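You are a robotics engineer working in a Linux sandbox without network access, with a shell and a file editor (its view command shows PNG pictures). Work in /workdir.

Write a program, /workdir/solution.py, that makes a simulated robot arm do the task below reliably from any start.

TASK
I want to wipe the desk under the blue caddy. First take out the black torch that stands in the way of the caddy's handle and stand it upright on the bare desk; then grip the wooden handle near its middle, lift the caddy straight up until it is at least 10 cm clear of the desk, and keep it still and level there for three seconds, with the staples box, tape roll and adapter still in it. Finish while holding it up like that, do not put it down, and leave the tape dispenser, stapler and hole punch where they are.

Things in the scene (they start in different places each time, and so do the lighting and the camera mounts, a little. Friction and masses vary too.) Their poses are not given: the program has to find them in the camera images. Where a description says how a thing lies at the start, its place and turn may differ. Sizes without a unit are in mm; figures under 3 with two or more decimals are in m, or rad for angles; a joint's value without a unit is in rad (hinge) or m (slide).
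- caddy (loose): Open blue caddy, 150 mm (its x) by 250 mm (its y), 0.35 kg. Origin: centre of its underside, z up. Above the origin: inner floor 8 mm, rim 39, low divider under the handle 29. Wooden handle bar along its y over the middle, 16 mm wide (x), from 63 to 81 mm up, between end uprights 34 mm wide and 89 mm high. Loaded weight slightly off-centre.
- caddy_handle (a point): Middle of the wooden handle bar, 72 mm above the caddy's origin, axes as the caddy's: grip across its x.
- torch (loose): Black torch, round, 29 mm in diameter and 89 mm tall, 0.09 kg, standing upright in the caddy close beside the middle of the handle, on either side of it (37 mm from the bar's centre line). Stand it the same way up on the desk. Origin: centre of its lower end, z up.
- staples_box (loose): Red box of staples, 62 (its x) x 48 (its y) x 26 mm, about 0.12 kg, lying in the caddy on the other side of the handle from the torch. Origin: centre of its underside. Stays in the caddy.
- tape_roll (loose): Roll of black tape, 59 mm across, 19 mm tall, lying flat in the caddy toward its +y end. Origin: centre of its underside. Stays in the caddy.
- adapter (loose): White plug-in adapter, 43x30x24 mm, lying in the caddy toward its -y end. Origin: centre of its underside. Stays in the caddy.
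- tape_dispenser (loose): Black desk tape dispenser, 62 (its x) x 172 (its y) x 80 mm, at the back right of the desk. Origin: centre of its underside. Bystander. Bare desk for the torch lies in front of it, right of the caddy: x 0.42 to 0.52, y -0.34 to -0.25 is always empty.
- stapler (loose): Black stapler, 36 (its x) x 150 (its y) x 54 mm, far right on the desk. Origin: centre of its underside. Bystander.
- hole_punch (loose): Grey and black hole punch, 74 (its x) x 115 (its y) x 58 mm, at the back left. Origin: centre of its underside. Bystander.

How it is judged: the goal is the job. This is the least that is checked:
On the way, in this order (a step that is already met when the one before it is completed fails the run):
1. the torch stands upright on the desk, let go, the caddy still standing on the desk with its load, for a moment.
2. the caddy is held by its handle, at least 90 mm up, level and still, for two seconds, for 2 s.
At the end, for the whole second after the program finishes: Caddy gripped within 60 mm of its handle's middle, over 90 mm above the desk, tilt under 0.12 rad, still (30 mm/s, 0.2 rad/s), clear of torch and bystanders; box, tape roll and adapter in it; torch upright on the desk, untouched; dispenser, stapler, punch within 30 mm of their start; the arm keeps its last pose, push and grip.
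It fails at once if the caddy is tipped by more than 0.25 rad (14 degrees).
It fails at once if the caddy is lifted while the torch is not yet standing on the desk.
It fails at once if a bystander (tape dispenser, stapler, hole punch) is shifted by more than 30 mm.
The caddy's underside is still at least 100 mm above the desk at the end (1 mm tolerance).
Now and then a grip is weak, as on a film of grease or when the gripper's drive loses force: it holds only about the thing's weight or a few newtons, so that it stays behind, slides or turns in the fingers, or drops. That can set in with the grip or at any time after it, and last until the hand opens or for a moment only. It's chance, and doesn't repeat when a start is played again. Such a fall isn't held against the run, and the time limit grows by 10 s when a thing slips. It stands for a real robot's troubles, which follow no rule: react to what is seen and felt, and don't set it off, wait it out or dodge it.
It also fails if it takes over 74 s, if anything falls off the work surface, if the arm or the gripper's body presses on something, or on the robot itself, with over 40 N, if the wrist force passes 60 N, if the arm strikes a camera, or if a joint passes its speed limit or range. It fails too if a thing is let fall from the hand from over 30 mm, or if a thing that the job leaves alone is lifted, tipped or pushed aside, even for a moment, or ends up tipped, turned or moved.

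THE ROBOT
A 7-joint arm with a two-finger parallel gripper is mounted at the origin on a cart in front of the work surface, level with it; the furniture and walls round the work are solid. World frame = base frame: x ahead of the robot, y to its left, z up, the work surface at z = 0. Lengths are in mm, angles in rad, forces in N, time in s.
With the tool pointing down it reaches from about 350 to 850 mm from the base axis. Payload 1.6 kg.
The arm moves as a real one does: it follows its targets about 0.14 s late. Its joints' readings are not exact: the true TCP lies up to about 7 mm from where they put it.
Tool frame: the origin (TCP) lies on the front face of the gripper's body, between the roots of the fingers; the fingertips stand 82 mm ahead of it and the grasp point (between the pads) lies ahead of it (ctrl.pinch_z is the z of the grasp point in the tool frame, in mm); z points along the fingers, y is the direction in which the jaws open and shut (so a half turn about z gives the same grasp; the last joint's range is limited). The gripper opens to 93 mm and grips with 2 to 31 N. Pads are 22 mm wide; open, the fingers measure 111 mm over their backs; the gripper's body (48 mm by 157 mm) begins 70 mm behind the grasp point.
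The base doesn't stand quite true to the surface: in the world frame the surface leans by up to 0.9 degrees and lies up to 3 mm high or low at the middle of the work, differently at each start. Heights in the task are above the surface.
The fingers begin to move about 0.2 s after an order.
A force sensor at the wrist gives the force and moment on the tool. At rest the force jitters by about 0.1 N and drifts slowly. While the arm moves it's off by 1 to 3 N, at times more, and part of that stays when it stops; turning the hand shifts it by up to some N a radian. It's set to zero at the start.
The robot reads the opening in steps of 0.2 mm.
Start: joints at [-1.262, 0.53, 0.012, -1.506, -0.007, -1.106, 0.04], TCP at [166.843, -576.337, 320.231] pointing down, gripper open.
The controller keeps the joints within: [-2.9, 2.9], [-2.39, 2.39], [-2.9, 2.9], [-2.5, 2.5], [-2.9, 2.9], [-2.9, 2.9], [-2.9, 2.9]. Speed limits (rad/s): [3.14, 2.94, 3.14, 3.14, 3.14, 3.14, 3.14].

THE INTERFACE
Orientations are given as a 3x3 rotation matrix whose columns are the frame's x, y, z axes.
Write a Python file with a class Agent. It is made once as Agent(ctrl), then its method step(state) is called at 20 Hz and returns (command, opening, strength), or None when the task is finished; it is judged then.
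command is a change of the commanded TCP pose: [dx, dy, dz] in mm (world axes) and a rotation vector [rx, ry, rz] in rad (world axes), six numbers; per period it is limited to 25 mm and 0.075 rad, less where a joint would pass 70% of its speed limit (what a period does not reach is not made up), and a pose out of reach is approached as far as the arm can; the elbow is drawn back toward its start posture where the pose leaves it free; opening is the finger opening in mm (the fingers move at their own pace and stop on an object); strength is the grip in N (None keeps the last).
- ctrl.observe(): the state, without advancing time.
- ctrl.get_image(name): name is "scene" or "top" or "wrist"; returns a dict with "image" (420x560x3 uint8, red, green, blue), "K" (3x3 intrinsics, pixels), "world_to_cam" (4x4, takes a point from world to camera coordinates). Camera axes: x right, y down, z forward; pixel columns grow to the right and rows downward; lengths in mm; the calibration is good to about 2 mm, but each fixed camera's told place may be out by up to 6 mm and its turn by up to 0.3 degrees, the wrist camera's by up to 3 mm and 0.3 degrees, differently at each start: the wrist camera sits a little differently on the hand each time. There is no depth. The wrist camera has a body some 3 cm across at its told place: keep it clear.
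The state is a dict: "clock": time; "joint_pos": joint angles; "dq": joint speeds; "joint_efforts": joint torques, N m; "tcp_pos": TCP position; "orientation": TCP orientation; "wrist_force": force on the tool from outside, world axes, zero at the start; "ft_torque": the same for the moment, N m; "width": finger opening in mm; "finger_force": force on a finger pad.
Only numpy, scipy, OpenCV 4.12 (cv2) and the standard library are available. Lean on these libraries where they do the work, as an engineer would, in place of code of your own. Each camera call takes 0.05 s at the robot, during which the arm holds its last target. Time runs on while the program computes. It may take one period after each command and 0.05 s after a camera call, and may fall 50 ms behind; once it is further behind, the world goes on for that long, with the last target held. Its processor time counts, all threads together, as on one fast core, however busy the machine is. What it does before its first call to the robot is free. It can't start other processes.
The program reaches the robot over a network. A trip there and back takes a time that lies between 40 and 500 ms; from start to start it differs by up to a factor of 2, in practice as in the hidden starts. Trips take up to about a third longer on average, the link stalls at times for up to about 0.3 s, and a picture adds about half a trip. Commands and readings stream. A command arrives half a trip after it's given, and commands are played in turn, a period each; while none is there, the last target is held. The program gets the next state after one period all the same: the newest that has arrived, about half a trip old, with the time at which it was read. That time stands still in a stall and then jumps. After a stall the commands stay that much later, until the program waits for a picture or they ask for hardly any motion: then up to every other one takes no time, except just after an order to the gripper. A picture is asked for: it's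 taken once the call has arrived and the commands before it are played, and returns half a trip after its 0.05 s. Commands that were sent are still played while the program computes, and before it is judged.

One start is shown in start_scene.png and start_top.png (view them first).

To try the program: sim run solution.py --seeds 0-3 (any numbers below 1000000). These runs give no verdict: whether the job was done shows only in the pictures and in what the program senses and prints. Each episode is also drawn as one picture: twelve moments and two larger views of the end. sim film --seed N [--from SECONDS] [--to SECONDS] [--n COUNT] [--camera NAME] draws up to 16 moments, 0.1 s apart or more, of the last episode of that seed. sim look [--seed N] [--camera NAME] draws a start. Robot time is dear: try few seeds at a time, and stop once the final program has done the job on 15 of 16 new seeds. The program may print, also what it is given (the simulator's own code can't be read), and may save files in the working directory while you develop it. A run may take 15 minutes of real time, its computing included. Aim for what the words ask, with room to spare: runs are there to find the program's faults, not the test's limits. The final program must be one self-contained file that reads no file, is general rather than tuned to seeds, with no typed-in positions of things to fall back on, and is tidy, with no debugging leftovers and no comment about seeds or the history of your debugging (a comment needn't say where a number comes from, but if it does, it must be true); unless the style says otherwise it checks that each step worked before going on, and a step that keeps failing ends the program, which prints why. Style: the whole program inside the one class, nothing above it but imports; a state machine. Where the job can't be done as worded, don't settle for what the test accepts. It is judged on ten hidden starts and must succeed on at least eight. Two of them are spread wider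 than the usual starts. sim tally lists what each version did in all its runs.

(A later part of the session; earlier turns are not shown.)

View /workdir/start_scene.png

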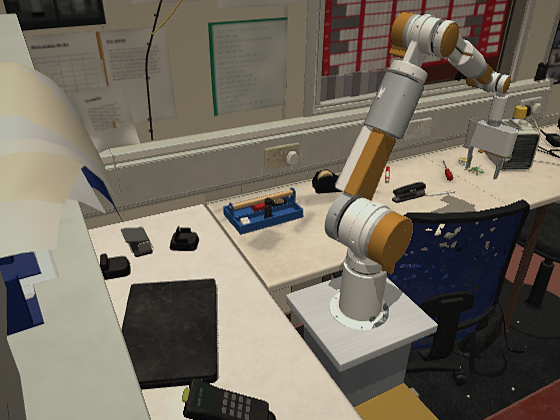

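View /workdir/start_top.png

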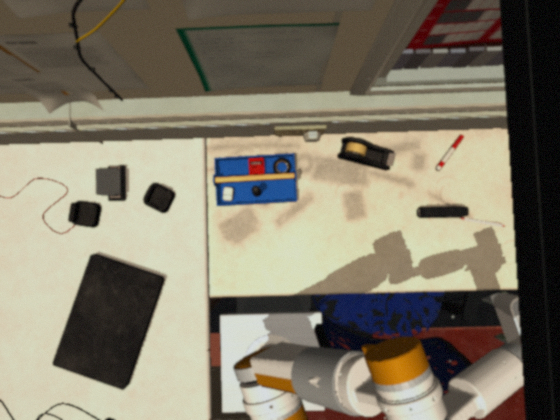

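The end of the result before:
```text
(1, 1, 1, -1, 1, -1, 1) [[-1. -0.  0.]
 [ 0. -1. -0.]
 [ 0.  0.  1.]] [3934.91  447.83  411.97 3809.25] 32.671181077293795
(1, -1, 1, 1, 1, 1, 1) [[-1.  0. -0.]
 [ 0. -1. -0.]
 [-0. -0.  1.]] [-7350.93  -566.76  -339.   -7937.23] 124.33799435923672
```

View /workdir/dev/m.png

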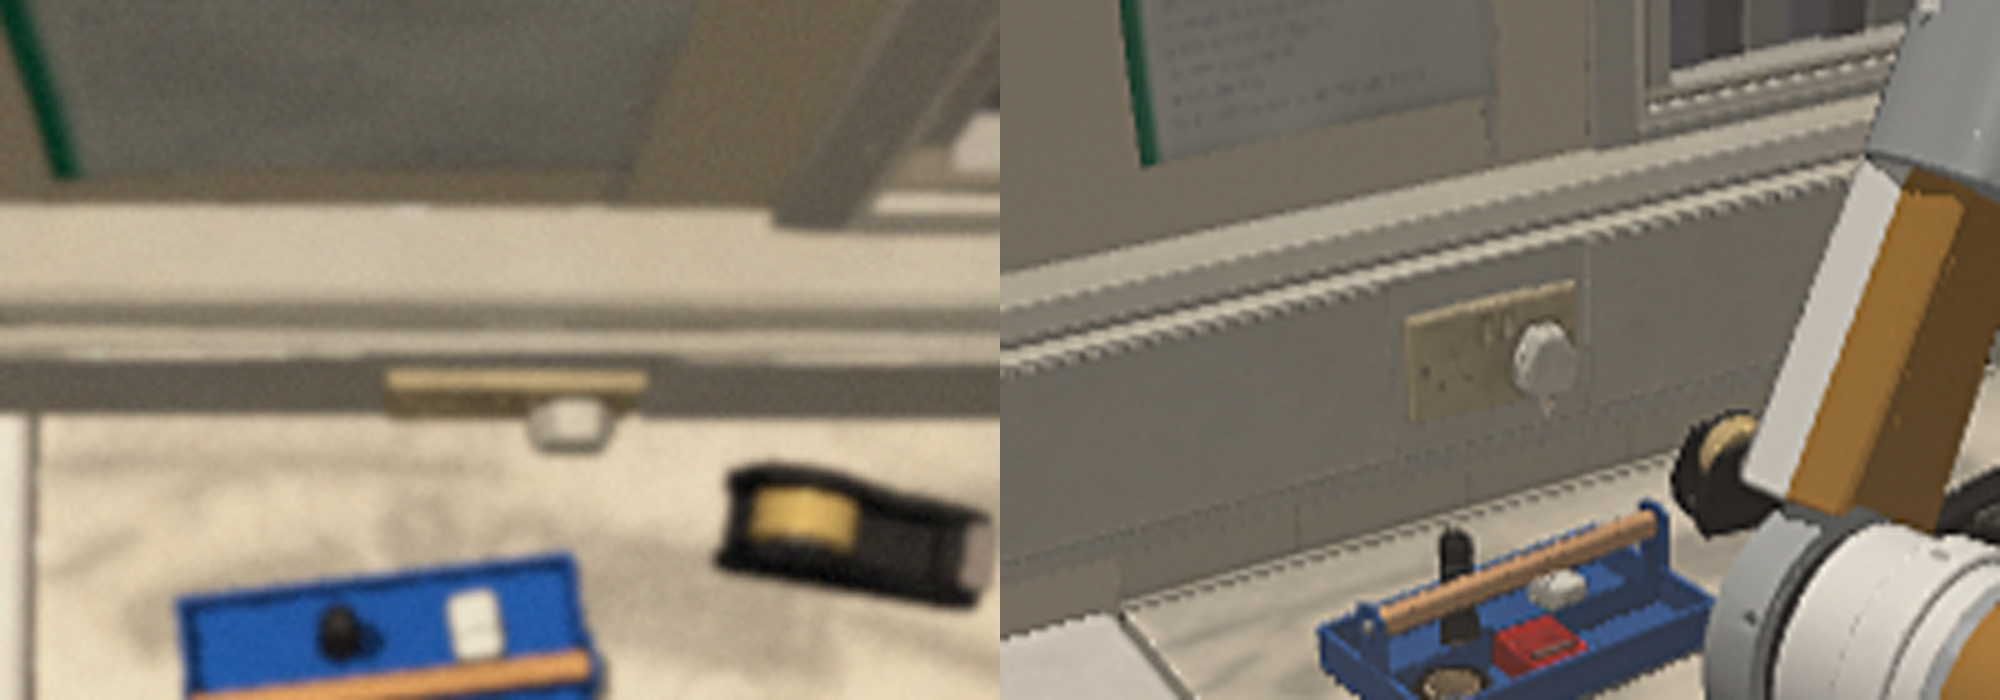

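```bash
cd /workdir; cat > dev/a.py <<'E'
import cv2,numpy as np,pickle
from scipy.optimize import least_squares
from scipy.spatial.transform import Rotation as Ro
np.set_printoptions(precision=2,suppress=True,linewidth=170)
p,l=pickle.load(open('dev/survey_535_-36.pkl','rb'))
Pm=[d['K']@d['world_to_cam'][:3] for d in p[:2]]
def tri(a,b):
    X=cv2.triangulatePoints(Pm[0],Pm[1],np.array([200+a[0]/5-.4,60+a[1]/5-.4]),np.array([180+(b[0]-1000)/5-.4,90+b[1]/5-.4]));return (X[:3]/X[3]).ravel()
print('plate TL',tri((388,385),(1408,320)),'TR',tri((647,385),(1577,283)),'knob',tri((570,445),(1550,362)),'green',tri((68,178),(1150,165)),'deskcorner',tri((35,415),(1122,610)),'frame',tri((780,225),(1595,150)))
# trunk top front edge: line along y
def plane(i,a,b):
    f=(lambda a:[200+a[0]/5,60+a[1]/5,1]) if i==0 else (lambda b:[180+(b[0]-1000)/5,90+b[1]/5,1])
    return np.cross(f(a),f(b))@Pm[i]
for n,A,B in [('trunk',((0,358),(1000,362)),((1000,372),(1860,172))),('sill',((0,300),(1000,305)),((1000,305),(1860,120))),('sillback',((0,205),(700,205)),((1000,275),(1590,150)))]:
    a,b=plane(0,*A),plane(1,*B)
    print(n,np.linalg.solve([a[[0,2]],b[[0,2]]],[-a[3],-b[3]]))
l=l+pickle.load(open('dev/survey_521_20.pkl','rb'))[1]
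Q=np.array([s[0]['joint_pos'] for s in l])[::5];P=np.array([s[0]['tcp_pos'] for s in l])[::5]
sg=(1,1,1,-1,1,-1,1)
def fk(q,L):
    M=np.eye(3);x=np.array([0,0,0.])
    for i,ax in enumerate('zyzyzyz'):
        M=M@Ro.from_euler(ax,q[i]*sg[i]).as_matrix()
        x=x+M@L[3*i:3*i+3]
    return x
r=least_squares(lambda L:np.r_[np.ravel([fk(q,L)-x for q,x in zip(Q,P)]),1e-4*L],np.zeros(21));print(r.x.reshape(7,3),abs(r.fun).max())
E
python3 dev/a.py
```

```text
plate TL [686.14 -36.52 204.99] TR [ 687.66 -179.68  199.3 ] knob [ 664.37 -141.51  152.48] green [756.53 122.21 336.95] deskcorner [717.3  193.16  14.55] frame [ 755.44 -238.23  271.95]
trunk [694.78 231.79]
sill [715.66 269.18]
sillback [767.25 269.5 ]
[[ -0.    41.34 276.97]
 [  0.    41.34 251.69]
 [ -0.   -29.92 251.7 ]
 [ -0.   -29.92 192.5 ]
 [  0.   -21.85 192.5 ]
 [ -0.   -21.85 109.1 ]
 [  0.     0.   109.1 ]] 0.0276967436239398
```

```bash
cd /workdir; cat > solution.py <<'E'
import itertools

import cv2
import numpy as np
from scipy import ndimage
from scipy.optimize import least_squares
from scipy.spatial.transform import Rotation


class Agent:
    """Stands the torch on the bare desk, then lifts the caddy by its handle and holds it.

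    A state machine: each state is a generator that yields robot commands and returns the name
    of the next state. Lengths are in mm, angles in rad. Things have 4x4 poses. A hand pose is
    [x, y, z, yaw, tilt]: the grasp point, the heading of the camera's side of the hand, and the
    turn about the jaw axis that swings the fingers toward that side. A box is (low, high) corners.
    """

    PERIOD = 0.05
    MAX_VISITS = 6

    # The caddy in its own frame.
    TRAY = ((-75, -125, 0), (75, 125, 39))
    HANDLE = (((-8, -125, 63), (8, 125, 81)),
              ((-17, -125, 0), (17, -115, 89)), ((-17, 115, 0), (17, 125, 89)))
    TRAY_WALLS = (((-75, -125, 0), (-71, 125, 39)), ((71, -125, 0), (75, 125, 39)),
                  ((-75, -125, 0), (75, -121, 39)), ((-75, 121, 0), (75, 125, 39)))
    FLOOR_Z, RIM_Z, HANDLE_Z, CADDY_TOP = 8, 39, 72, 89

    # The torch as cylinders (from, to, radius) along its axis: head, barrel, tail button.
    TORCH = ((0, 24, 14.5), (24, 84, 12.7), (84, 89, 6.5))
    TORCH_LENGTH, TORCH_RADIUS, TORCH_FROM_BAR = 89, 14.5, 37

    # The room: the desk top, the patch that is always bare, and the wall with trunking and plug.
    DESK = ((250, -750), (700, 450))
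    BARE_SPOT = (470, -295)
    WALL = (((750, -900, 0), (900, 900, 2000)), ((688, -900, 0), (900, 900, 270)),
            ((658, -172, 0), (900, -110, 185)))

    # The hand in the tool frame: body, camera, wrist.
    HAND = (((-24, -79, -70), (24, 79, 0)), ((24, -22, -95), (97, 22, -50)),
            ((-45, -45, -230), (45, 45, -70)))
    FINGERTIP_Z = 82
    YAW_RANGE = 2.72            # of the hand's heading, either side of the arm's direction

    LOOK_Z, TRAVEL_Z = 230, 200  # heights of the grasp point
    TORCH_OPENING, TORCH_GRIP = 50, 15
    HANDLE_OPENING, HANDLE_GRIP = 50, 31
    HANDLE_GRASP_Z = 62
    LIFT, HOLD_TIME = 125, 3.5

    # ------------------------------------------------------------------ state machine

    def __init__(self, ctrl):
        self.ctrl = ctrl
        self.now = ctrl.observe()
        self.adopt_measured_pose()
        self.home = self.pose.copy()
        self.opening, self.strength = 93, self.TORCH_GRIP
        self.camera_shift = np.zeros(2)
        self.overview = self.caddy = self.torch = self.torch_guess = None
        self.bystanders = []
        self.plan = self.reference = self.grip_pose = None
        self.desk_z = self.slide = 0.0
        self.states = {state.__name__: state for state in (
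            self.survey, self.measure, self.grip_torch, self.lift_torch, self.carry_torch,
            self.release_torch, self.search_torch, self.inspect_torch,
            self.grip_handle, self.lift_caddy, self.hold_caddy, self.lower_caddy)}
        self.commands = self.run()

    def step(self, state):
        self.now = state
        return next(self.commands, None)

    def run(self):
        state, visits = "survey", dict.fromkeys(self.states, 0)
        try:
            while state != "done":
                visits[state] += 1
                if visits[state] > self.MAX_VISITS:
                    raise RuntimeError("this step keeps failing")
                self.report(state)
                state = yield from self.states[state]()
            self.report("done: the caddy is held up, level and still")
        except RuntimeError as reason:
            self.report(f"gave up in {state}: {reason}")

    def report(self, text):
        print(f"{self.now['clock']:5.1f} s  {text}")

    # ------------------------------------------------------------------ states: finding things

    def survey(self):
        """Finds the caddy roughly, and the bystanders, from above."""
        self.overview = self.picture("top")
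        self.caddy = self.rough_caddy(self.overview)
        if self.caddy is None:
            yield from self.pause(0.3)
            return "survey"
        self.bystanders = [
            (self.placed((*centre, 0), yaw), (np.r_[-size / 2, 0], np.r_[size / 2, 80]))
            for centre, size, yaw in self.blobs(self.overview, self.overview["dark"] > 0.5, 40)
            if size.max() > 50 and self.outside_caddy(centre) > 0]
        return "measure"

    def measure(self):
        """Looks at the caddy twice, a quarter turn apart, which also calibrates the camera."""
        self.torch = self.caddy @ self.placed((0, 0, self.FLOOR_Z))
        views = []
        torch_yaw = self.best_yaw(self.caddy[:3, 3], self.heading(self.caddy), margin=60)
        first_yaw = torch_yaw - np.copysign(np.pi / 2, torch_yaw - self.azimuth(self.caddy[:3, 3]))
        for yaw in (first_yaw, torch_yaw):
            views.append((yield from self.look_at(self.caddy[:2, 3], yaw)))
        caddy, shift, match = self.fit(views, "blue", self.caddy, [30, 30, 10, .02, .02, .3],
                                       calibrate=True)
        if match < 0.6:
            self.report(f"the caddy's outline does not match ({match:.2f})")
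            yield from self.travel(self.home)
            return "survey"
        self.caddy, self.camera_shift, self.desk_z = caddy, shift, caddy[2, 3]

        places = [self.caddy @ self.placed((x, y, self.FLOOR_Z))
                  for x in (-self.TORCH_FROM_BAR, self.TORCH_FROM_BAR) for y in range(-30, 31, 6)]
        guess = max(places, key=lambda pose: self.torch_fill(views, pose))
        self.torch, _, match = self.fit(views, "dark", guess, [10, 10, 0, 0, 0, 0])
        return "grip_torch" if match > 0.6 else "search_torch"

    def search_torch(self):
        """Takes the arm out of the overhead camera's view and looks for the lost torch."""
        yield from self.open_hand(self.TORCH_OPENING)
        yield from self.travel(self.home)
        view = self.picture("top")
        before = ndimage.maximum_filter(self.overview["dark"], 3) > 0.5
        newly_dark = [(size.prod(), centre) for centre, size, _ in
                      self.blobs(view, (view["dark"] > 0.5) & ~before, self.TORCH_RADIUS)
                      if 12 < size.max() < 120]
        self.torch_guess = (max(newly_dark, key=lambda blob: blob[0])[1] if newly_dark
                            else self.torch_guess)
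        if self.torch_guess is None:
            raise RuntimeError("the torch is nowhere to be seen")
        return "inspect_torch"

    def inspect_torch(self):
        """Measures how a torch stands or lies, from two sides."""
        views = []
        yaw = self.azimuth(self.torch_guess) - np.pi / 2
        for offset in (-5, 65):
            views.append((yield from self.look_at(self.torch_guess, yaw, offset, self.TRAVEL_Z)))
        if self.outside_caddy(self.torch_guess) < 30:
            caddy, _, match = self.fit(views, "blue", self.caddy, [10, 10, 0, 0, 0, .1])
            self.caddy = caddy if match > 0.6 else self.caddy
        torch = self.any_torch(views, self.torch_guess)
        if torch is None:
            return "search_torch"
        self.torch = torch
        if self.upright(torch) and self.outside_caddy(torch[:2, 3]) > 50:
            return "grip_handle"
        return "grip_torch"

    # ------------------------------------------------------------------ states: the torch

    def grip_torch(self):
        self.torch_guess = self.apply(self.torch, (0, 0, self.TORCH_LENGTH / 2))[:2]
        self.plan = self.plan_torch_move()
        self.opening, self.strength = self.plan["opening"], self.TORCH_GRIP
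        if not (yield from self.approach(self.plan["grasp"])):
            self.report("touched something on the way down")
            return "inspect_torch"
        self.reference = yield from self.close_hand()
        if not self.gripping(20, 33):
            self.report("no firm grip on the torch")
            yield from self.open_hand(self.plan["opening"])
            return "inspect_torch"
        self.plan["in_hand"] = np.linalg.inv(self.reference["tool"]) @ self.torch
        return "lift_torch"

    def lift_torch(self):
        """Lifts the torch clear of the caddy; puts it back if it slides in the fingers."""
        start = self.pose.copy()
        yield from self.move(self.raised(start, self.plan["lift"]), speed=110)
        slide = self.torch_slide((yield from self.still_picture()))
        if not self.holding(10):
            self.report("the torch did not come along")
            yield from self.open_hand(self.plan["opening"])
            return "inspect_torch"
        if slide > 6 or not self.gripping(20, 33):
            self.report(f"the torch is slipping ({slide:.0f} mm): putting it back")
            yield from self.move(self.raised(start, max(slide, 0) + 8), speed=110)
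            yield from self.touch_down(start[2])
            yield from self.open_hand(self.plan["opening"])
            return "inspect_torch"
        return "carry_torch"

    def carry_torch(self):
        """Carries the torch over the caddy, then low over the desk, and sets it down."""
        place = self.plan["place"]
        over = self.raised(place, max(self.pose[2] - place[2], 30))
        if self.plan["low_carry"]:
            way = np.linspace(self.pose, over, 21)
            clear = [i for i, pose in enumerate(way) if self.outside_caddy(pose[:2]) < 35]
            leave = way[min(max(clear, default=0) + 1, 19)]
            yield from self.move(self.raised(place, 30), speed=220, via=leave)
        else:
            yield from self.move(over, speed=220)
            yield from self.move(self.raised(place, 30), speed=110)
        self.slide = self.torch_slide((yield from self.still_picture()))
        if not self.holding(10):
            self.report("the torch has dropped")
            return "search_torch"
        return "release_torch"

    def release_torch(self):
        place = self.plan["place"]
        yield from self.move(self.raised(place, np.clip(self.slide + 10, 10, 30)), speed=60)
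        yield from self.touch_down(place[2] - 14)
        torch = self.frame(self.pose) @ self.plan["in_hand"]
        self.torch_guess = self.apply(torch, (0, 0, self.TORCH_LENGTH / 2))[:2]
        yield from self.open_hand(self.TORCH_OPENING + 10)
        if not self.plan["stands"]:
            return "inspect_torch"
        view = yield from self.look_at(self.torch_guess, self.pose[3], 75, self.TRAVEL_Z)
        guess = self.placed((*self.torch_guess, self.desk_z))
        self.torch, _, match = self.fit([view], "dark", guess, [10, 10, 5, 0, 0, 0])
        return "grip_handle" if match > 0.7 else "inspect_torch"

    # ------------------------------------------------------------------ states: the caddy

    def grip_handle(self):
        self.opening, self.strength = self.HANDLE_OPENING, self.HANDLE_GRIP
        yaw = self.best_yaw(self.caddy[:3, 3], self.heading(self.caddy) + np.pi / 2)
        view = yield from self.look_at(self.caddy[:2, 3], yaw, 75)
        caddy, _, match = self.fit([view], "blue", self.caddy, [20, 20, 2, .005, .005, .2])
        if match < 0.6:
            self.report(f"the caddy is not where it was ({match:.2f})")
            yield from self.travel(self.home)
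            rough = self.rough_caddy(self.picture("top"))
            self.caddy = self.caddy if rough is None else rough
            return "grip_handle"
        self.caddy = caddy
        yaw += (self.heading(caddy) + np.pi - yaw) % np.pi - np.pi / 2
        self.grip_pose = np.r_[self.apply(caddy, (0, 0, self.HANDLE_GRASP_Z)), yaw, 0]
        if not (yield from self.approach(self.grip_pose)):
            self.report("touched something on the way down")
            return "grip_handle"
        view = yield from self.close_hand()
        if not self.gripping(12, 21):
            self.report("no firm grip on the handle")
            yield from self.open_hand(self.HANDLE_OPENING)
            return "grip_handle"
        self.caddy, _, _ = self.fit([view], "blue", caddy, [5, 1, 5, .03, .01, .05])
        self.reference = np.linalg.inv(view["tool"]) @ self.caddy
        self.slide = 0.0
        return "lift_caddy"

    def lift_caddy(self):
        """Lifts straight up, checking the grip once the caddy has left the desk."""
        for height, speed in ((20, 35), (self.LIFT, 70)):
            yield from self.move(self.raised(self.grip_pose, height), speed,
                                 until=lambda: not self.gripping(12, 21))
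            if not self.caddy_secure((yield from self.still_picture())):
                return "lower_caddy"
        return "hold_caddy"

    def hold_caddy(self):
        """Watches the caddy until it has hung level and still for long enough."""
        since, slide = self.now["clock"], self.slide
        while self.now["clock"] - since < self.HOLD_TIME:
            if not self.caddy_secure((yield from self.still_picture(0.1))):
                return "lower_caddy"
            if abs(self.slide - slide) > 1.5:
                since, slide = self.now["clock"], self.slide
        return "done"

    def lower_caddy(self):
        """After a slip: stands the caddy back on the desk, so as to take a fresh grip."""
        if self.holding(8):
            height = min(self.slide + 12, self.pose[2] - self.grip_pose[2])
            yield from self.move(self.raised(self.grip_pose, height), speed=130)
            self.strength = 15
            yield from self.touch_down(self.grip_pose[2], force=7)
        yield from self.open_hand(self.HANDLE_OPENING)
        return "grip_handle"

    # ------------------------------------------------------------------ checks

    def holding(self, least_width):
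        return self.now["width"] > least_width

    def gripping(self, low, high):
        return low < self.now["width"] < high and self.now["finger_force"] > 0.5 * self.strength

    @staticmethod
    def upright(torch):
        return torch[2, 2] > np.cos(0.12)

    def torch_slide(self, view):
        """How much further the held torch's head sticks out than when it was gripped."""
        return self.torch_reach(view) - self.torch_reach(self.reference)

    def torch_reach(self, view):
        """How far the dark of the held torch runs on along its axis, past its head."""
        reach = np.arange(-25, 70, 0.5)
        pose = view["tool"] @ self.plan["in_hand"]
        toward_camera = self.apply(np.linalg.inv(pose), view["eye"])[:2]
        side = toward_camera * self.TORCH_RADIUS / np.linalg.norm(toward_camera)
        line = np.c_[np.tile(side, (len(reach), 1)), -reach]
        dark = self.sample(view["dark"], self.project(view, self.apply(pose, line))) > 0.5
        return reach[np.argmin(np.r_[ndimage.median_filter(dark, 9)[:-1], False])]

    def caddy_secure(self, view):
        """Whether the caddy still sits in the fingers as it was gripped."""
        expected = view["tool"] @ self.reference
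        seen, _, match = self.fit([view], "blue", expected, [1, 1, 30, .2, .1, .03],
                                  pivot=(0, 0, self.HANDLE_Z), spans=(40, 15, 6, 3))
        self.slide = float(self.apply(expected, (0, 0, self.HANDLE_Z))[2]
                           - self.apply(seen, (0, 0, self.HANDLE_Z))[2])
        tilt = np.arccos(min(seen[2, 2], 1))
        secure = self.gripping(12, 21) and match > 0.5 and self.slide < 6 and tilt < 0.07
        if not secure:
            self.report(f"the caddy has slipped: {self.slide:.0f} mm, {tilt:.2f} rad, "
                        f"grip {self.now['finger_force']:.0f} N, outline match {match:.2f}")
        return secure

    # ------------------------------------------------------------------ planning

    def best_yaw(self, point, heading, margin=0):
        """The heading or its opposite: within the wrist's range, the camera clear of the wall."""
        def cost(yaw):
            turn = abs(yaw - self.azimuth(point))
            pose = np.r_[point[:2] + (margin, 0), self.HANDLE_GRASP_Z, yaw, 0]
            room = self.clearance(pose, self.HANDLE_OPENING, self.wall_boxes())
            return (1000 * (turn > self.YAW_RANGE) + max(25 - room, 0)
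                    + turn + 0.5 * abs(yaw - self.pose[3]))
        return min(heading + np.pi * np.arange(-3, 4), key=cost)

    def plan_torch_move(self):
        """A grasp and a way to set the torch down: standing, or else lying ready for a regrip."""
        obstacles = (self.wall_boxes() + self.bystanders
                     + [(self.caddy, box) for box in self.HANDLE + self.TRAY_WALLS])
        best, best_cost = None, np.inf
        for cost, plan in sorted(self.torch_grasps(), key=lambda option: option[0]):
            if cost >= best_cost:
                break
            room = self.clearance(plan["grasp"], plan["opening"], obstacles)
            cost += 0.5 * max(12 - room, 0)
            if room > 1.5 and cost < best_cost:
                place = self.torch_placing(plan, obstacles)
                if place is not None:
                    best, best_cost = dict(plan, place=place), cost
        if best is None:
            raise RuntimeError("the torch lies where the hand cannot get at it")

        route = np.linspace(best["grasp"][:2], best["place"][:2], 60)
        local = self.apply(np.linalg.inv(self.caddy), np.c_[route, np.zeros(len(route))])
        best["low_carry"] = self.upright(self.torch)
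        if best["low_carry"]:
            over_handle = np.any((abs(local[:, 0]) < 32) & (abs(local[:, 1]) < 160))
            over_rim = any(self.outside_caddy(point) < 30 for point in route)
            top = self.CADDY_TOP if over_handle else self.RIM_Z if over_rim else 0
            best["lift"] = self.desk_z + top + 25 - self.torch[2, 3]
        else:
            near = any(self.outside_caddy(point) < 130 for point in route)
            best["lift"] = self.desk_z + (self.CADDY_TOP + 85 if near else 100) - best["grasp"][2]
        return best

    def torch_grasps(self):
        """Yields (cost, plan) for grasps that keep the jaw axis level and square to the torch."""
        axis, base = self.torch[:3, 2], self.torch[:3, 3]
        azimuth = self.azimuth(base)
        floor = self.desk_z + self.FLOOR_Z * (self.outside_caddy(self.torch_guess) < 0)
        if self.upright(self.torch):
            axis = np.array([0, 0, 1.0])
            yaws = self.heading(self.caddy) + np.radians(np.arange(-540, 541, 5))
            tilts, stations, openings = (0, -0.1, 0.1, -0.2, 0.2), (58,), (self.TORCH_OPENING, 42)
        else:
            yaws = np.arctan2(axis[1], axis[0]) + np.pi * np.arange(-2, 3)
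            tilts, stations, openings = np.arange(-0.75, 0.76, 0.15), (56, 48, 64), (48, 38)
        yaws = yaws[abs(yaws - azimuth) < self.YAW_RANGE]
        for yaw, tilt, station, opening in itertools.product(yaws, tilts, stations, openings):
            lean = np.arctan2(axis[0] * np.cos(yaw) + axis[1] * np.sin(yaw), axis[2])
            point = base + station * axis
            depth = min(22, (point[2] - floor - 4 - 9 * abs(np.sin(tilt))) / np.cos(tilt))
            outward = np.sin(tilt) * np.cos(yaw - azimuth)
            if depth < 2 or outward > 0.22 or (abs(tilt) > 0.25 and abs(yaw - azimuth) > 2.3):
                continue
            fingers = self.frame((0, 0, 0, yaw, tilt))[:3, 2]
            grasp = point + fingers * (depth - self.FINGERTIP_Z + self.ctrl.pinch_z)
            cost = (0.3 * abs(yaw - self.pose[3]) + 0.1 * abs(station - stations[0])
                    + (opening != openings[0]))
            plan = dict(grasp=np.r_[grasp, yaw, tilt], opening=opening)
            if -1.0 < tilt + lean < 1.3:
                yield (cost + 4 * tilt ** 2 + 4 * (tilt + lean) ** 2 + 3 * abs(tilt) * (lean == 0),
                       dict(plan, stands=True, turn=lean))
            elif abs(tilt) < 0.35:
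                yield (cost + 25 + 4 * tilt ** 2,
                       dict(plan, stands=False, turn=lean - np.copysign(np.pi / 2, lean)))

    def torch_placing(self, plan, obstacles):
        """The hand pose that rests the torch on the bare spot, or None if there is no room."""
        grasp = plan["grasp"]
        tilt = grasp[4] + plan["turn"]
        in_hand = np.linalg.inv(self.frame(grasp)) @ self.torch
        if plan["stands"] and abs(tilt) < 0.25:
            turns = [np.clip(grasp[3] - self.azimuth(grasp), -2.2, 2.2)]
        else:
            turns = np.array([1.6, -1.6, 1.9, -1.9, 2.2, -2.2] if tilt > 0 else
                             [1.5, -1.5, 1.1, -1.1, 0.6, -0.6, 0])
            turns = sorted(turns, key=lambda turn: abs(turn - grasp[3] + self.azimuth(grasp)))
        for turn in turns:
            pose = np.array([0, 0, 0, self.azimuth(self.BARE_SPOT) + turn, tilt])
            middle = self.apply(self.frame(pose) @ in_hand, (0, 0, self.TORCH_LENGTH / 2))
            height = self.TORCH_LENGTH / 2 if plan["stands"] else self.TORCH_RADIUS
            pose[:3] = np.r_[self.BARE_SPOT, self.desk_z + height] - middle
            if self.clearance(pose, self.TORCH_OPENING + 10, obstacles) > 8:
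                return pose
        return None

    def wall_boxes(self):
        return [(np.eye(4), box) for box in self.WALL]

    def clearance(self, pose, opening, obstacles):
        """The least distance of the hand, coming straight down to a pose, from some boxes."""
        points = np.vstack([
            np.stack(np.meshgrid(*np.linspace(low, high, count).T), -1).reshape(-1, 3)
            for boxes, count in ((self.finger_boxes(opening), 4), (self.HAND, 6))
            for low, high in boxes])
        points = self.apply(self.frame(pose), points)
        least = np.inf
        for placement, (low, high) in obstacles:
            local = self.apply(np.linalg.inv(placement), points)
            gap = np.maximum(local - high, np.r_[low[:2], -np.inf] - local)
            distance = np.linalg.norm(np.maximum(gap, 0), axis=1) + np.minimum(gap.max(1), 0)
            least = min(least, distance.min())
        return least

    def finger_boxes(self, opening):
        return [box for side in (-1, 1) for box in (
            ((-11, side * opening / 2, 45), (11, side * (opening / 2 + 9), self.FINGERTIP_Z)),
            ((-14, side * opening / 2, 0), (14, side * (opening / 2 + 16), 45)))]

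    # ------------------------------------------------------------------ motion

    def adopt_measured_pose(self):
        axes, tcp = self.now["orientation"], self.now["tcp_pos"]
        self.target = np.eye(4)
        self.target[:3, :3], self.target[:3, 3] = axes, tcp
        azimuth = self.azimuth(tcp)
        turn = (np.arctan2(axes[0, 1], -axes[1, 1]) - azimuth + np.pi) % (2 * np.pi) - np.pi
        self.pose = np.r_[tcp + self.ctrl.pinch_z * axes[:, 2], azimuth + turn,
                          np.arctan2(axes[2, 0], -axes[2, 2])]

    def command(self, pose):
        target = self.frame(pose)
        turn = Rotation.from_matrix(target[:3, :3] @ self.target[:3, :3].T).as_rotvec()
        change = np.r_[target[:3, 3] - self.target[:3, 3], turn]
        self.pose, self.target = np.array(pose, float), target
        return change, self.opening, self.strength

    def pause(self, seconds):
        for _ in range(round(seconds / self.PERIOD)):
            yield self.command(self.pose)

    def move(self, goal, speed=290, via=None, until=None):
        """Moves smoothly at a mean speed; returns False if `until` stopped it."""
        knots = np.array([self.pose, goal] if via is None else [self.pose, via, goal])
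        legs = np.diff(knots, axis=0)
        times = np.maximum(
            np.linalg.norm(legs[:, :3], axis=1) / speed + abs(legs[:, 4]) * 0.3,
            np.linalg.norm(legs[:, 3:], axis=1) / 0.92) + 1e-6
        progress = np.r_[0, np.cumsum(times)] / times.sum()
        count = int(np.ceil(max(times.sum(), 0.3) / self.PERIOD))
        for share in np.arange(1, count + 1) / count:
            if until and until():
                return False
            share = share ** 2 * (3 - 2 * share)
            yield self.command([np.interp(share, progress, column) for column in knots.T])
        return True

    def travel(self, goal):
        """Rises out of the way first, if the hand is low."""
        if self.pose[2] < self.TRAVEL_Z - 45:
            yield from self.move(self.raised(self.pose, self.TRAVEL_Z - 40 - self.pose[2]), 150)
        yield from self.move(goal)

    def settle(self):
        """Waits for the arm to arrive; makes up what the controller left out."""
        for _ in range(3):
            for _ in range(round(1.8 / self.PERIOD)):
                turn = Rotation.from_matrix(self.target[:3, :3].T @ self.now["orientation"])
                miss = np.linalg.norm(self.target[:3, 3] - self.now["tcp_pos"])
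                if miss < 1.8 and turn.magnitude() < 0.015:
                    return
                yield self.command(self.pose)
            goal = self.pose
            self.adopt_measured_pose()
            yield from self.move(goal, speed=100)
        raise RuntimeError("the arm does not reach its target")

    def approach(self, grasp):
        """Comes straight down to a grasp; backs off and returns False on touching anything."""
        above = self.raised(grasp, max(self.desk_z + 135 - grasp[2], 60))
        yield from self.move(above, speed=200)
        yield from self.settle()
        resting = self.now["wrist_force"][2]

        def touching():
            return self.now["wrist_force"][2] - resting > 6

        if (yield from self.move(self.raised(grasp, 4), speed=70, until=touching)):
            if not (yield from self.touch_down(grasp[2], resting=resting, force=6)):
                return True
        yield from self.move(above, speed=120)
        return False

    def touch_down(self, lowest, force=2.5, resting=None):
        """Creeps down until something pushes back (True) or the height is reached (False).

        The target never leads the measured pose by much, whatever the delay of the link.
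        """
        resting = self.now["wrist_force"][2] if resting is None else resting
        for _ in range(round(6 / self.PERIOD)):
            if self.now["wrist_force"][2] - resting > force:
                return True
            lead = self.now["tcp_pos"][2] - self.target[2, 3]
            if self.pose[2] < lowest + 0.01 and lead < 1.5:
                break
            drop = np.clip(min(5 - lead, self.pose[2] - lowest), 0, 0.8)
            yield self.command(self.raised(self.pose, -drop))
        return False

    def close_hand(self):
        """Closes the fingers and returns the wrist camera's view of the grip."""
        self.opening = 0
        return (yield from self.still_picture(0.8))

    def open_hand(self, opening):
        self.opening = opening
        for _ in range(round(2.5 / self.PERIOD)):
            yield self.command(self.pose)
            if self.now["width"] > opening - 3:
                return
        raise RuntimeError("the fingers do not open")

    def look_at(self, point, yaw, camera_offset=35, height=LOOK_Z):
        """Takes a wrist picture with the camera `camera_offset` past a point on the desk."""
        back = (camera_offset - 75) * np.array([np.cos(yaw), np.sin(yaw)])
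        yield from self.travel(np.r_[point + back, height, yaw, 0])
        return (yield from self.still_picture())

    def still_picture(self, wait=0.35):
        yield from self.pause(wait)
        return self.picture("wrist")

    # ------------------------------------------------------------------ vision

    def picture(self, camera):
        """A view: the calibration, and soft masks of caddy blue and of torch black."""
        view = self.ctrl.get_image(camera)
        self.now = self.ctrl.observe()
        return self.prepared(view, camera == "wrist")

    def prepared(self, view, on_hand):
        red, green, blue = cv2.split(cv2.GaussianBlur(view["image"].astype(np.float32), (0, 0), 0.8))
        blueness = (blue - red) / (blue + red + 12)
        brightest = np.maximum(np.maximum(red, green), blue)
        white = np.percentile(green[:330:4, ::4], 85)
        view["blue"] = np.clip(0.5 + (blueness - 0.16) / 0.2, 0, 1)
        view["dark"] = np.minimum(np.clip(0.5 + (0.38 - brightest / white) / 0.2, 0, 1),
                                  np.clip(0.5 + (0.26 - abs(blueness)) / 0.25, 0, 1))
        view["eye"] = np.linalg.inv(view["world_to_cam"])[:3, 3]
        view["tool"] = self.target.copy()
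        view["shift_axes"] = view["world_to_cam"][:3, :3] @ self.target[:3, :2] * on_hand
        view["usable"] = np.zeros(blue.shape, np.uint8)
        view["usable"][4:335, 4:-4] = 1
        if on_hand:
            for box in self.finger_boxes(self.now["width"]):
                pixels = self.project(view, self.apply(self.target, self.corners(box)))
                hull = cv2.convexHull(pixels.astype(np.int32))
                cv2.fillConvexPoly(view["usable"], hull, 0)
                cv2.polylines(view["usable"], [hull], True, 0, 14)
        return view

    def project(self, view, points, shift=None):
        shift = self.camera_shift if shift is None else shift
        rays = (self.apply(view["world_to_cam"], points) - view["shift_axes"] @ shift) @ view["K"].T
        return rays[..., :2] / np.maximum(rays[..., 2:], 1)

    @staticmethod
    def on_plane(view, pixels, height):
        """Where the rays of some pixels meet a level plane (x and y)."""
        rays = (np.c_[pixels, np.ones(len(pixels))] @ np.linalg.inv(view["K"]).T
                @ view["world_to_cam"][:3, :3])
        return (view["eye"] + rays * (height - view["eye"][2]) / rays[:, 2:])[:, :2]

    @staticmethod
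    def sample(image, pixels):
        return ndimage.map_coordinates(image, [pixels[..., 1], pixels[..., 0]], order=1,
                                       mode="nearest")

    def blobs(self, view, mask, height):
        """Yields the enclosing rectangles (centre, size, yaw) of a mask's blobs on the desk."""
        contours, _ = cv2.findContours(mask.astype(np.uint8), cv2.RETR_EXTERNAL,
                                       cv2.CHAIN_APPROX_SIMPLE)
        for contour in contours:
            points = self.on_plane(view, contour[:, 0], height)
            centre, size, angle = cv2.minAreaRect(points.astype(np.float32))
            if np.all(np.clip(centre, *self.DESK) == centre) and max(size) < 500:
                yield np.array(centre), np.array(size), np.radians(angle)

    def rough_caddy(self, view):
        mask = cv2.morphologyEx((view["blue"] > 0.9).astype(np.uint8), cv2.MORPH_CLOSE,
                                cv2.getStructuringElement(cv2.MORPH_ELLIPSE, (13, 13)))
        for centre, size, yaw in self.blobs(view, mask, self.RIM_Z):
            if np.all(abs(np.sort(size) - (150, 250)) < 35):
                return self.placed((*centre, self.desk_z), yaw + np.pi / 2 * (size[0] > size[1]))
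        return None

    def torch_parts(self):
        angles = np.linspace(0, 2 * np.pi, 20, endpoint=False)
        return [np.array([(radius * np.cos(a), radius * np.sin(a), z)
                          for z in ends for a in angles]) for *ends, radius in self.TORCH]

    def torch_fill(self, views, pose):
        """How dark the pictures are where a torch at this pose would be."""
        points = [(x, y, z) for x, y in ((8, 0), (-8, 0), (0, 8), (0, -8)) for z in range(5, 85, 8)]
        return np.mean([self.sample(view["dark"], self.project(view, self.apply(pose, points)))
                        for view in views])

    def any_torch(self, views, around):
        """The pose of a torch that may stand, lean or lie near a point, or None."""
        floor = self.desk_z + self.FLOOR_Z * (self.outside_caddy(around) < 0)
        guesses = []
        for lean, headings in ((0, 1), (0.5, 8), (1.1, 12), (np.pi / 2, 16)):
            for heading in np.arange(headings) * 2 * np.pi / headings:
                pose = np.eye(4)
                pose[:3, :3] = Rotation.from_euler("yz", (lean, heading)).as_matrix()
                pose[:3, 3] = np.r_[around - pose[:2, 2] * self.TORCH_LENGTH / 2,
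                                    floor + self.TORCH_RADIUS * np.sin(lean)]
                nearby = [self.placed((x, y, 0)) @ pose
                          for x in (-12, 0, 12) for y in (-12, 0, 12)]
                guesses.append(max(((self.torch_fill(views, pose), pose) for pose in nearby),
                                   key=lambda guess: guess[0]))
        guesses.sort(key=lambda guess: -guess[0])
        middle = (0, 0, self.TORCH_LENGTH / 2)

        def refined(pose):
            return self.fit(views, "dark", pose, [20, 20, 20, .5, .5, 0], middle, (20, 10, 5, 3))

        best = max((refined(pose) for _, pose in guesses[:4]), key=lambda result: result[2])
        other_way = refined(best[0] @ self.placed((0, 0, self.TORCH_LENGTH)) @ np.diag([1, -1, -1, 1]))
        torch, _, match = max(best, other_way, key=lambda result: result[2])
        return torch if match > 0.5 else None

    def outline(self, view, parts, hiders, pose):
        """Model points on the visible silhouette of convex parts, with their outward normals."""
        def hull_of(part):
            pixels = self.project(view, self.apply(pose, part)).astype(np.float32)
            order = cv2.convexHull(pixels, returnPoints=False)[:, 0]
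            return part[order], pixels[order]

        hulls = [hull_of(part) for part in parts + hiders]
        points, normals = [], []
        for index, (corners, pixels) in enumerate(hulls[:len(parts)]):
            others = [(hull, -0.3 if i < len(parts) else -6)
                      for i, (_, hull) in enumerate(hulls) if i != index]
            for start, end in zip(range(-1, len(corners) - 1), range(len(corners))):
                edge = pixels[end] - pixels[start]
                length = np.linalg.norm(edge)
                count = int(min(length / 5 + 1, 80))
                shares = (np.arange(count)[:, None] + 0.5) / count
                along = corners[start] + shares * (corners[end] - corners[start])
                for point, (u, v) in zip(along, self.project(view, self.apply(pose, along))):
                    if (0 <= u < view["usable"].shape[1] and 0 <= v < view["usable"].shape[0]
                            and view["usable"][int(v), int(u)]
                            and all(cv2.pointPolygonTest(hull, (u, v), True) < margin
                                    for hull, margin in others)):
                        points.append(point)
                        normals.append(np.array([edge[1], -edge[0]]) / length)
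        return np.reshape(points, (-1, 3)), np.reshape(normals, (-1, 2))

    def find_edges(self, view, colour, pose, span):
        """Seeks the edge of a colour across a model's outline: points, normals, edges, found."""
        if colour == "blue":
            parts, hiders = [self.corners(self.TRAY)], [self.corners(box) for box in self.HANDLE]
        else:
            parts, hiders = self.torch_parts(), []
        points, normals = self.outline(view, parts, hiders, pose)
        pixels = self.project(view, self.apply(pose, points))
        steps = np.arange(-span - 3, span + 3.1, 0.25)
        profiles = self.sample(view[colour], pixels[:, None] + steps[:, None] * normals[:, None])
        fall = -ndimage.gaussian_filter1d(profiles, 4, axis=1, order=1, mode="nearest")
        nearest = np.argmax(fall * np.maximum(1 - 0.5 * (steps / (span + 2)) ** 2, 0), axis=1)
        found = fall[np.arange(len(fall)), nearest] > 0.03
        return points, normals, pixels + steps[nearest, None] * normals, found

    def fit(self, views, colour, pose, freedom, pivot=(0, 0, 0), spans=(25, 12, 5, 3),
            calibrate=False):
        """Fits the caddy's ("blue") or the torch's ("dark") outline to wrist pictures.

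        `freedom` is how far the pose may be off, along and about its own axes through `pivot`.
        Returns the pose, the camera's shift on the hand, and the share of the outline matched.
        """
        scale = np.r_[freedom, np.full(2, 3.0 * calibrate)]
        free = np.flatnonzero(scale)
        start, to_pivot = pose @ self.placed(pivot), self.placed(-np.array(pivot))

        def unpack(values):
            change, step = np.zeros(8), np.eye(4)
            change[free] = values * scale[free]
            step[:3, :3], step[:3, 3] = Rotation.from_rotvec(change[3:6]).as_matrix(), change[:3]
            return start @ step @ to_pivot, self.camera_shift + change[6:]

        def residuals(values, edges):
            pose, shift = unpack(values)
            return np.concatenate([
                ((self.project(view, self.apply(pose, points), shift) - seen) * normals).sum(1)[found]
                for view, (points, normals, seen, found) in zip(views, edges)] + [values])

        values = np.zeros(len(free))
        for span in spans:
            edges = [self.find_edges(view, colour, unpack(values)[0], span + 4 * calibrate)
                     for view in views]
            values = least_squares(residuals, values, args=(edges,), loss="cauchy",
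                                   f_scale=span / 4, max_nfev=8).x
        misses = residuals(values, edges)[:-len(free)]
        total = max(sum(len(found) for *_, found in edges), 20)
        return *unpack(values), np.exp(-(misses / 2) ** 2).sum() / total

    # ------------------------------------------------------------------ geometry

    def frame(self, pose):
        """The tool frame of a hand pose."""
        frame = np.eye(4)
        frame[:3, :3] = Rotation.from_euler("ZXY", (pose[3], np.pi, pose[4])).as_matrix()
        frame[:3, 3] = pose[:3] - self.ctrl.pinch_z * frame[:3, 2]
        return frame

    def outside_caddy(self, point):
        """The distance of a point on the desk from the caddy's footprint, negative inside it."""
        gap = abs(self.apply(np.linalg.inv(self.caddy), (*point, 0))[:2]) - self.TRAY[1][:2]
        return np.linalg.norm(np.maximum(gap, 0)) + min(gap.max(), 0)

    @staticmethod
    def placed(position, yaw=0.0):
        pose = np.eye(4)
        pose[:2, :2] = [[np.cos(yaw), -np.sin(yaw)], [np.sin(yaw), np.cos(yaw)]]
        pose[:3, 3] = position
        return pose

    @staticmethod
    def apply(pose, points):
        return np.asarray(points) @ pose[:3, :3].T + pose[:3, 3]

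    @staticmethod
    def corners(box):
        return np.array(list(itertools.product(*zip(*box))), float)

    @staticmethod
    def raised(pose, height):
        return pose + np.array([0, 0, height, 0, 0])

    @staticmethod
    def heading(pose):
        return np.arctan2(pose[1, 0], pose[0, 0])

    @staticmethod
    def azimuth(point):
        return np.arctan2(point[1], point[0])
E
cat > dev/off.py <<'E'
import sys,pickle,time,numpy as np,cv2
sys.path.insert(0,'/workdir')
from solution import Agent
np.set_printoptions(precision=3,suppress=True,linewidth=170)
class C:
    pinch_z=70.2
    def __init__(s,st): s.st=st
    def observe(s): return s.st
def prep(a,d):
    a.now=d['st']; a.adopt_measured_pose()
    if 'target' in d: a.target=d['target']
    return a.prepared(dict(d),d['name']=='wrist')
def draw(a,v,col,pose,im=None):
    if im is None: im=cv2.resize((255*(v['image'][...,::-1]/255.)**.7).astype(np.uint8),None,fx=2,fy=2,interpolation=cv2.INTER_CUBIC)
    p,n,e,f=a.find_edges(v,col,pose,3)
    for u,ff in zip(a.project(v,a.apply(pose,p)),f): cv2.circle(im,tuple(np.round(u*2+.5).astype(int)),1,(0,255,0) if ff else (0,0,255),-1)
    return im
E
cat > dev/a.py <<'E'
from off import *
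rows=[]
for f in ['521_20','535_-36']:
    p,l=pickle.load(open(f'/workdir/dev/survey_{f}.pkl','rb'))
    a=Agent(C(p[0]['st'])); V=[prep(a,d) for d in p]
    a.picture=lambda n:V[0]
    print(list(a.survey()),a.caddy[:3,3],a.heading(a.caddy)); print([(b[0][:2,3],b[1][1]) for b in a.bystanders])
    t=time.time();c,sh,m=a.fit([V[3],V[4]],'blue',a.caddy,[30,30,10,.02,.02,.3],calibrate=True);print(c,sh,m,time.time()-t)
    a.caddy=c;a.camera_shift=sh;a.desk_z=c[2,3]
    for i in (3,4,6,8): r=a.fit([V[i]],'blue',c,[30,30,10,.02,.02,.3]);print(i,r[0][:3,3],r[0][:2,2],r[2])
    views=[V[3],V[4]]
    pl=[c@a.placed((x,y,8)) for x in(-37,37) for y in range(-30,31,6)]
    g=max(pl,key=lambda q:a.torch_fill(views,q)); t=time.time();T,_,m=a.fit(views,'dark',g,[10,10,0,0,0,0]);print((np.linalg.inv(c)@T)[:3,3],m,time.time()-t)
    t=time.time();T2=a.any_torch(views,T[:2,3]+5);print(np.linalg.inv(c)@T2,time.time()-t)
    a.torch=T;a.torch_guess=T[:2,3];t=time.time();print(a.plan_torch_move(),time.time()-t)
    rows.append(np.hstack([draw(a,V[i],'dark',T,draw(a,V[i],'blue',c)) for i in(4,8)]))
    rows.append(np.hstack([cv2.cvtColor((V[i]['dark']*200+55*V[i]['usable']).astype(np.uint8),cv2.COLOR_GRAY2BGR) for i in(0,2,4,8)]))
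cv2.imwrite('/workdir/dev/m.png',np.vstack(rows))
E
cd dev; python3 a.py
```

View /workdir/dev/m.png

```text
[] [520.253  20.046   0.   ] 0.6661363503034653
[(array([ 394.999, -411.794]), array([74.476, 16.606, 80.   ])), (array([518.112, 336.656]), array([40.34 , 34.866, 80.   ])), (array([550.587, 435.933]), array([ 9.027, 50.601, 80.   ])), (array([ 641.504, -320.198]), array([78.849, 35.899, 80.   ]))]
[[  0.785  -0.62    0.006 525.736]
 [  0.62    0.785  -0.001  15.19 ]
 [ -0.005   0.005   1.     -2.675]
 [  0.      0.      0.      1.   ]] [0.905 0.301] 0.9926941970997374 0.07730531692504883
3 [525.688  15.159  -2.761] [ 0.008 -0.001] 0.9948116114608266
4 [525.655  15.165  -2.442] [0.006 0.004] 0.994823410318402
6 [525.241  14.844  -2.098] [0.008 0.004] 0.987974001237009
8 [525.318  14.914  -2.261] [0.006 0.003] 0.9584042501743925
[37.51   1.516  8.   ] 0.7419317393759776 0.05464363098144531
[[ 0.994 -0.108  0.008 36.68 ]
 [ 0.108  0.994 -0.029  3.502]
 [-0.005  0.029  1.     7.922]
 [ 0.     0.     0.     1.   ]] 0.4002103805541992
{'grasp': array([554.285,  39.622,  52.958,  -2.473,   0.   ]), 'opening': 50, 'stands': True, 'turn': np.float64(-0.0), 'place': array([ 469.735, -294.89 ,   45.125,   -2.761,    0.   ]), 'low_carry': np.True_, 'lift': np.float64(106.16609173940992)} 0.11641359329223633
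[] [534.702 -36.293   0.   ] 0.12122393031661245
[(array([ 494.634, -402.326]), array([13.793, 72.538, 80.   ])), (array([527.425, 338.099]), array([40.897, 35.436, 80.   ])), (array([ 634.941, -323.549]), array([79.088, 34.83 , 80.   ]))]
[[  0.993  -0.116   0.002 530.565]
 [  0.116   0.993  -0.014 -37.955]
 [ -0.      0.014   1.      1.047]
 [  0.      0.      0.      1.   ]] [2.724 0.174] 0.9781792612375684 0.04101109504699707
3 [530.394 -38.01    0.843] [ 0.006 -0.017] 0.9910837217360344
4 [530.602 -37.907   1.204] [-0.    -0.012] 0.9935643360304643
6 [529.999 -38.123   1.314] [ 0.003 -0.01 ] 0.9935979353385793
8 [530.001 -38.075   1.291] [ 0.003 -0.009] 0.9942023843291837
[39.556 26.12   8.   ] 0.781120240096424 0.031062841415405273
[[ 0.789 -0.614  0.015 38.549]
 [ 0.614  0.789 -0.016 26.96 ]
 [-0.002  0.022  1.     7.513]
 [ 0.     0.     0.     1.   ]] 0.21050453186035156
{'grasp': array([566.848,  -7.546,  57.199,  -0.146,   0.   ]), 'opening': 50, 'stands': True, 'turn': np.float64(0.0), 'place': array([ 470.249, -294.436,   48.852,   -0.693,    0.   ]), 'low_carry': np.True_, 'lift': np.float64(105.64792960535692)} 1.0985050201416016
```

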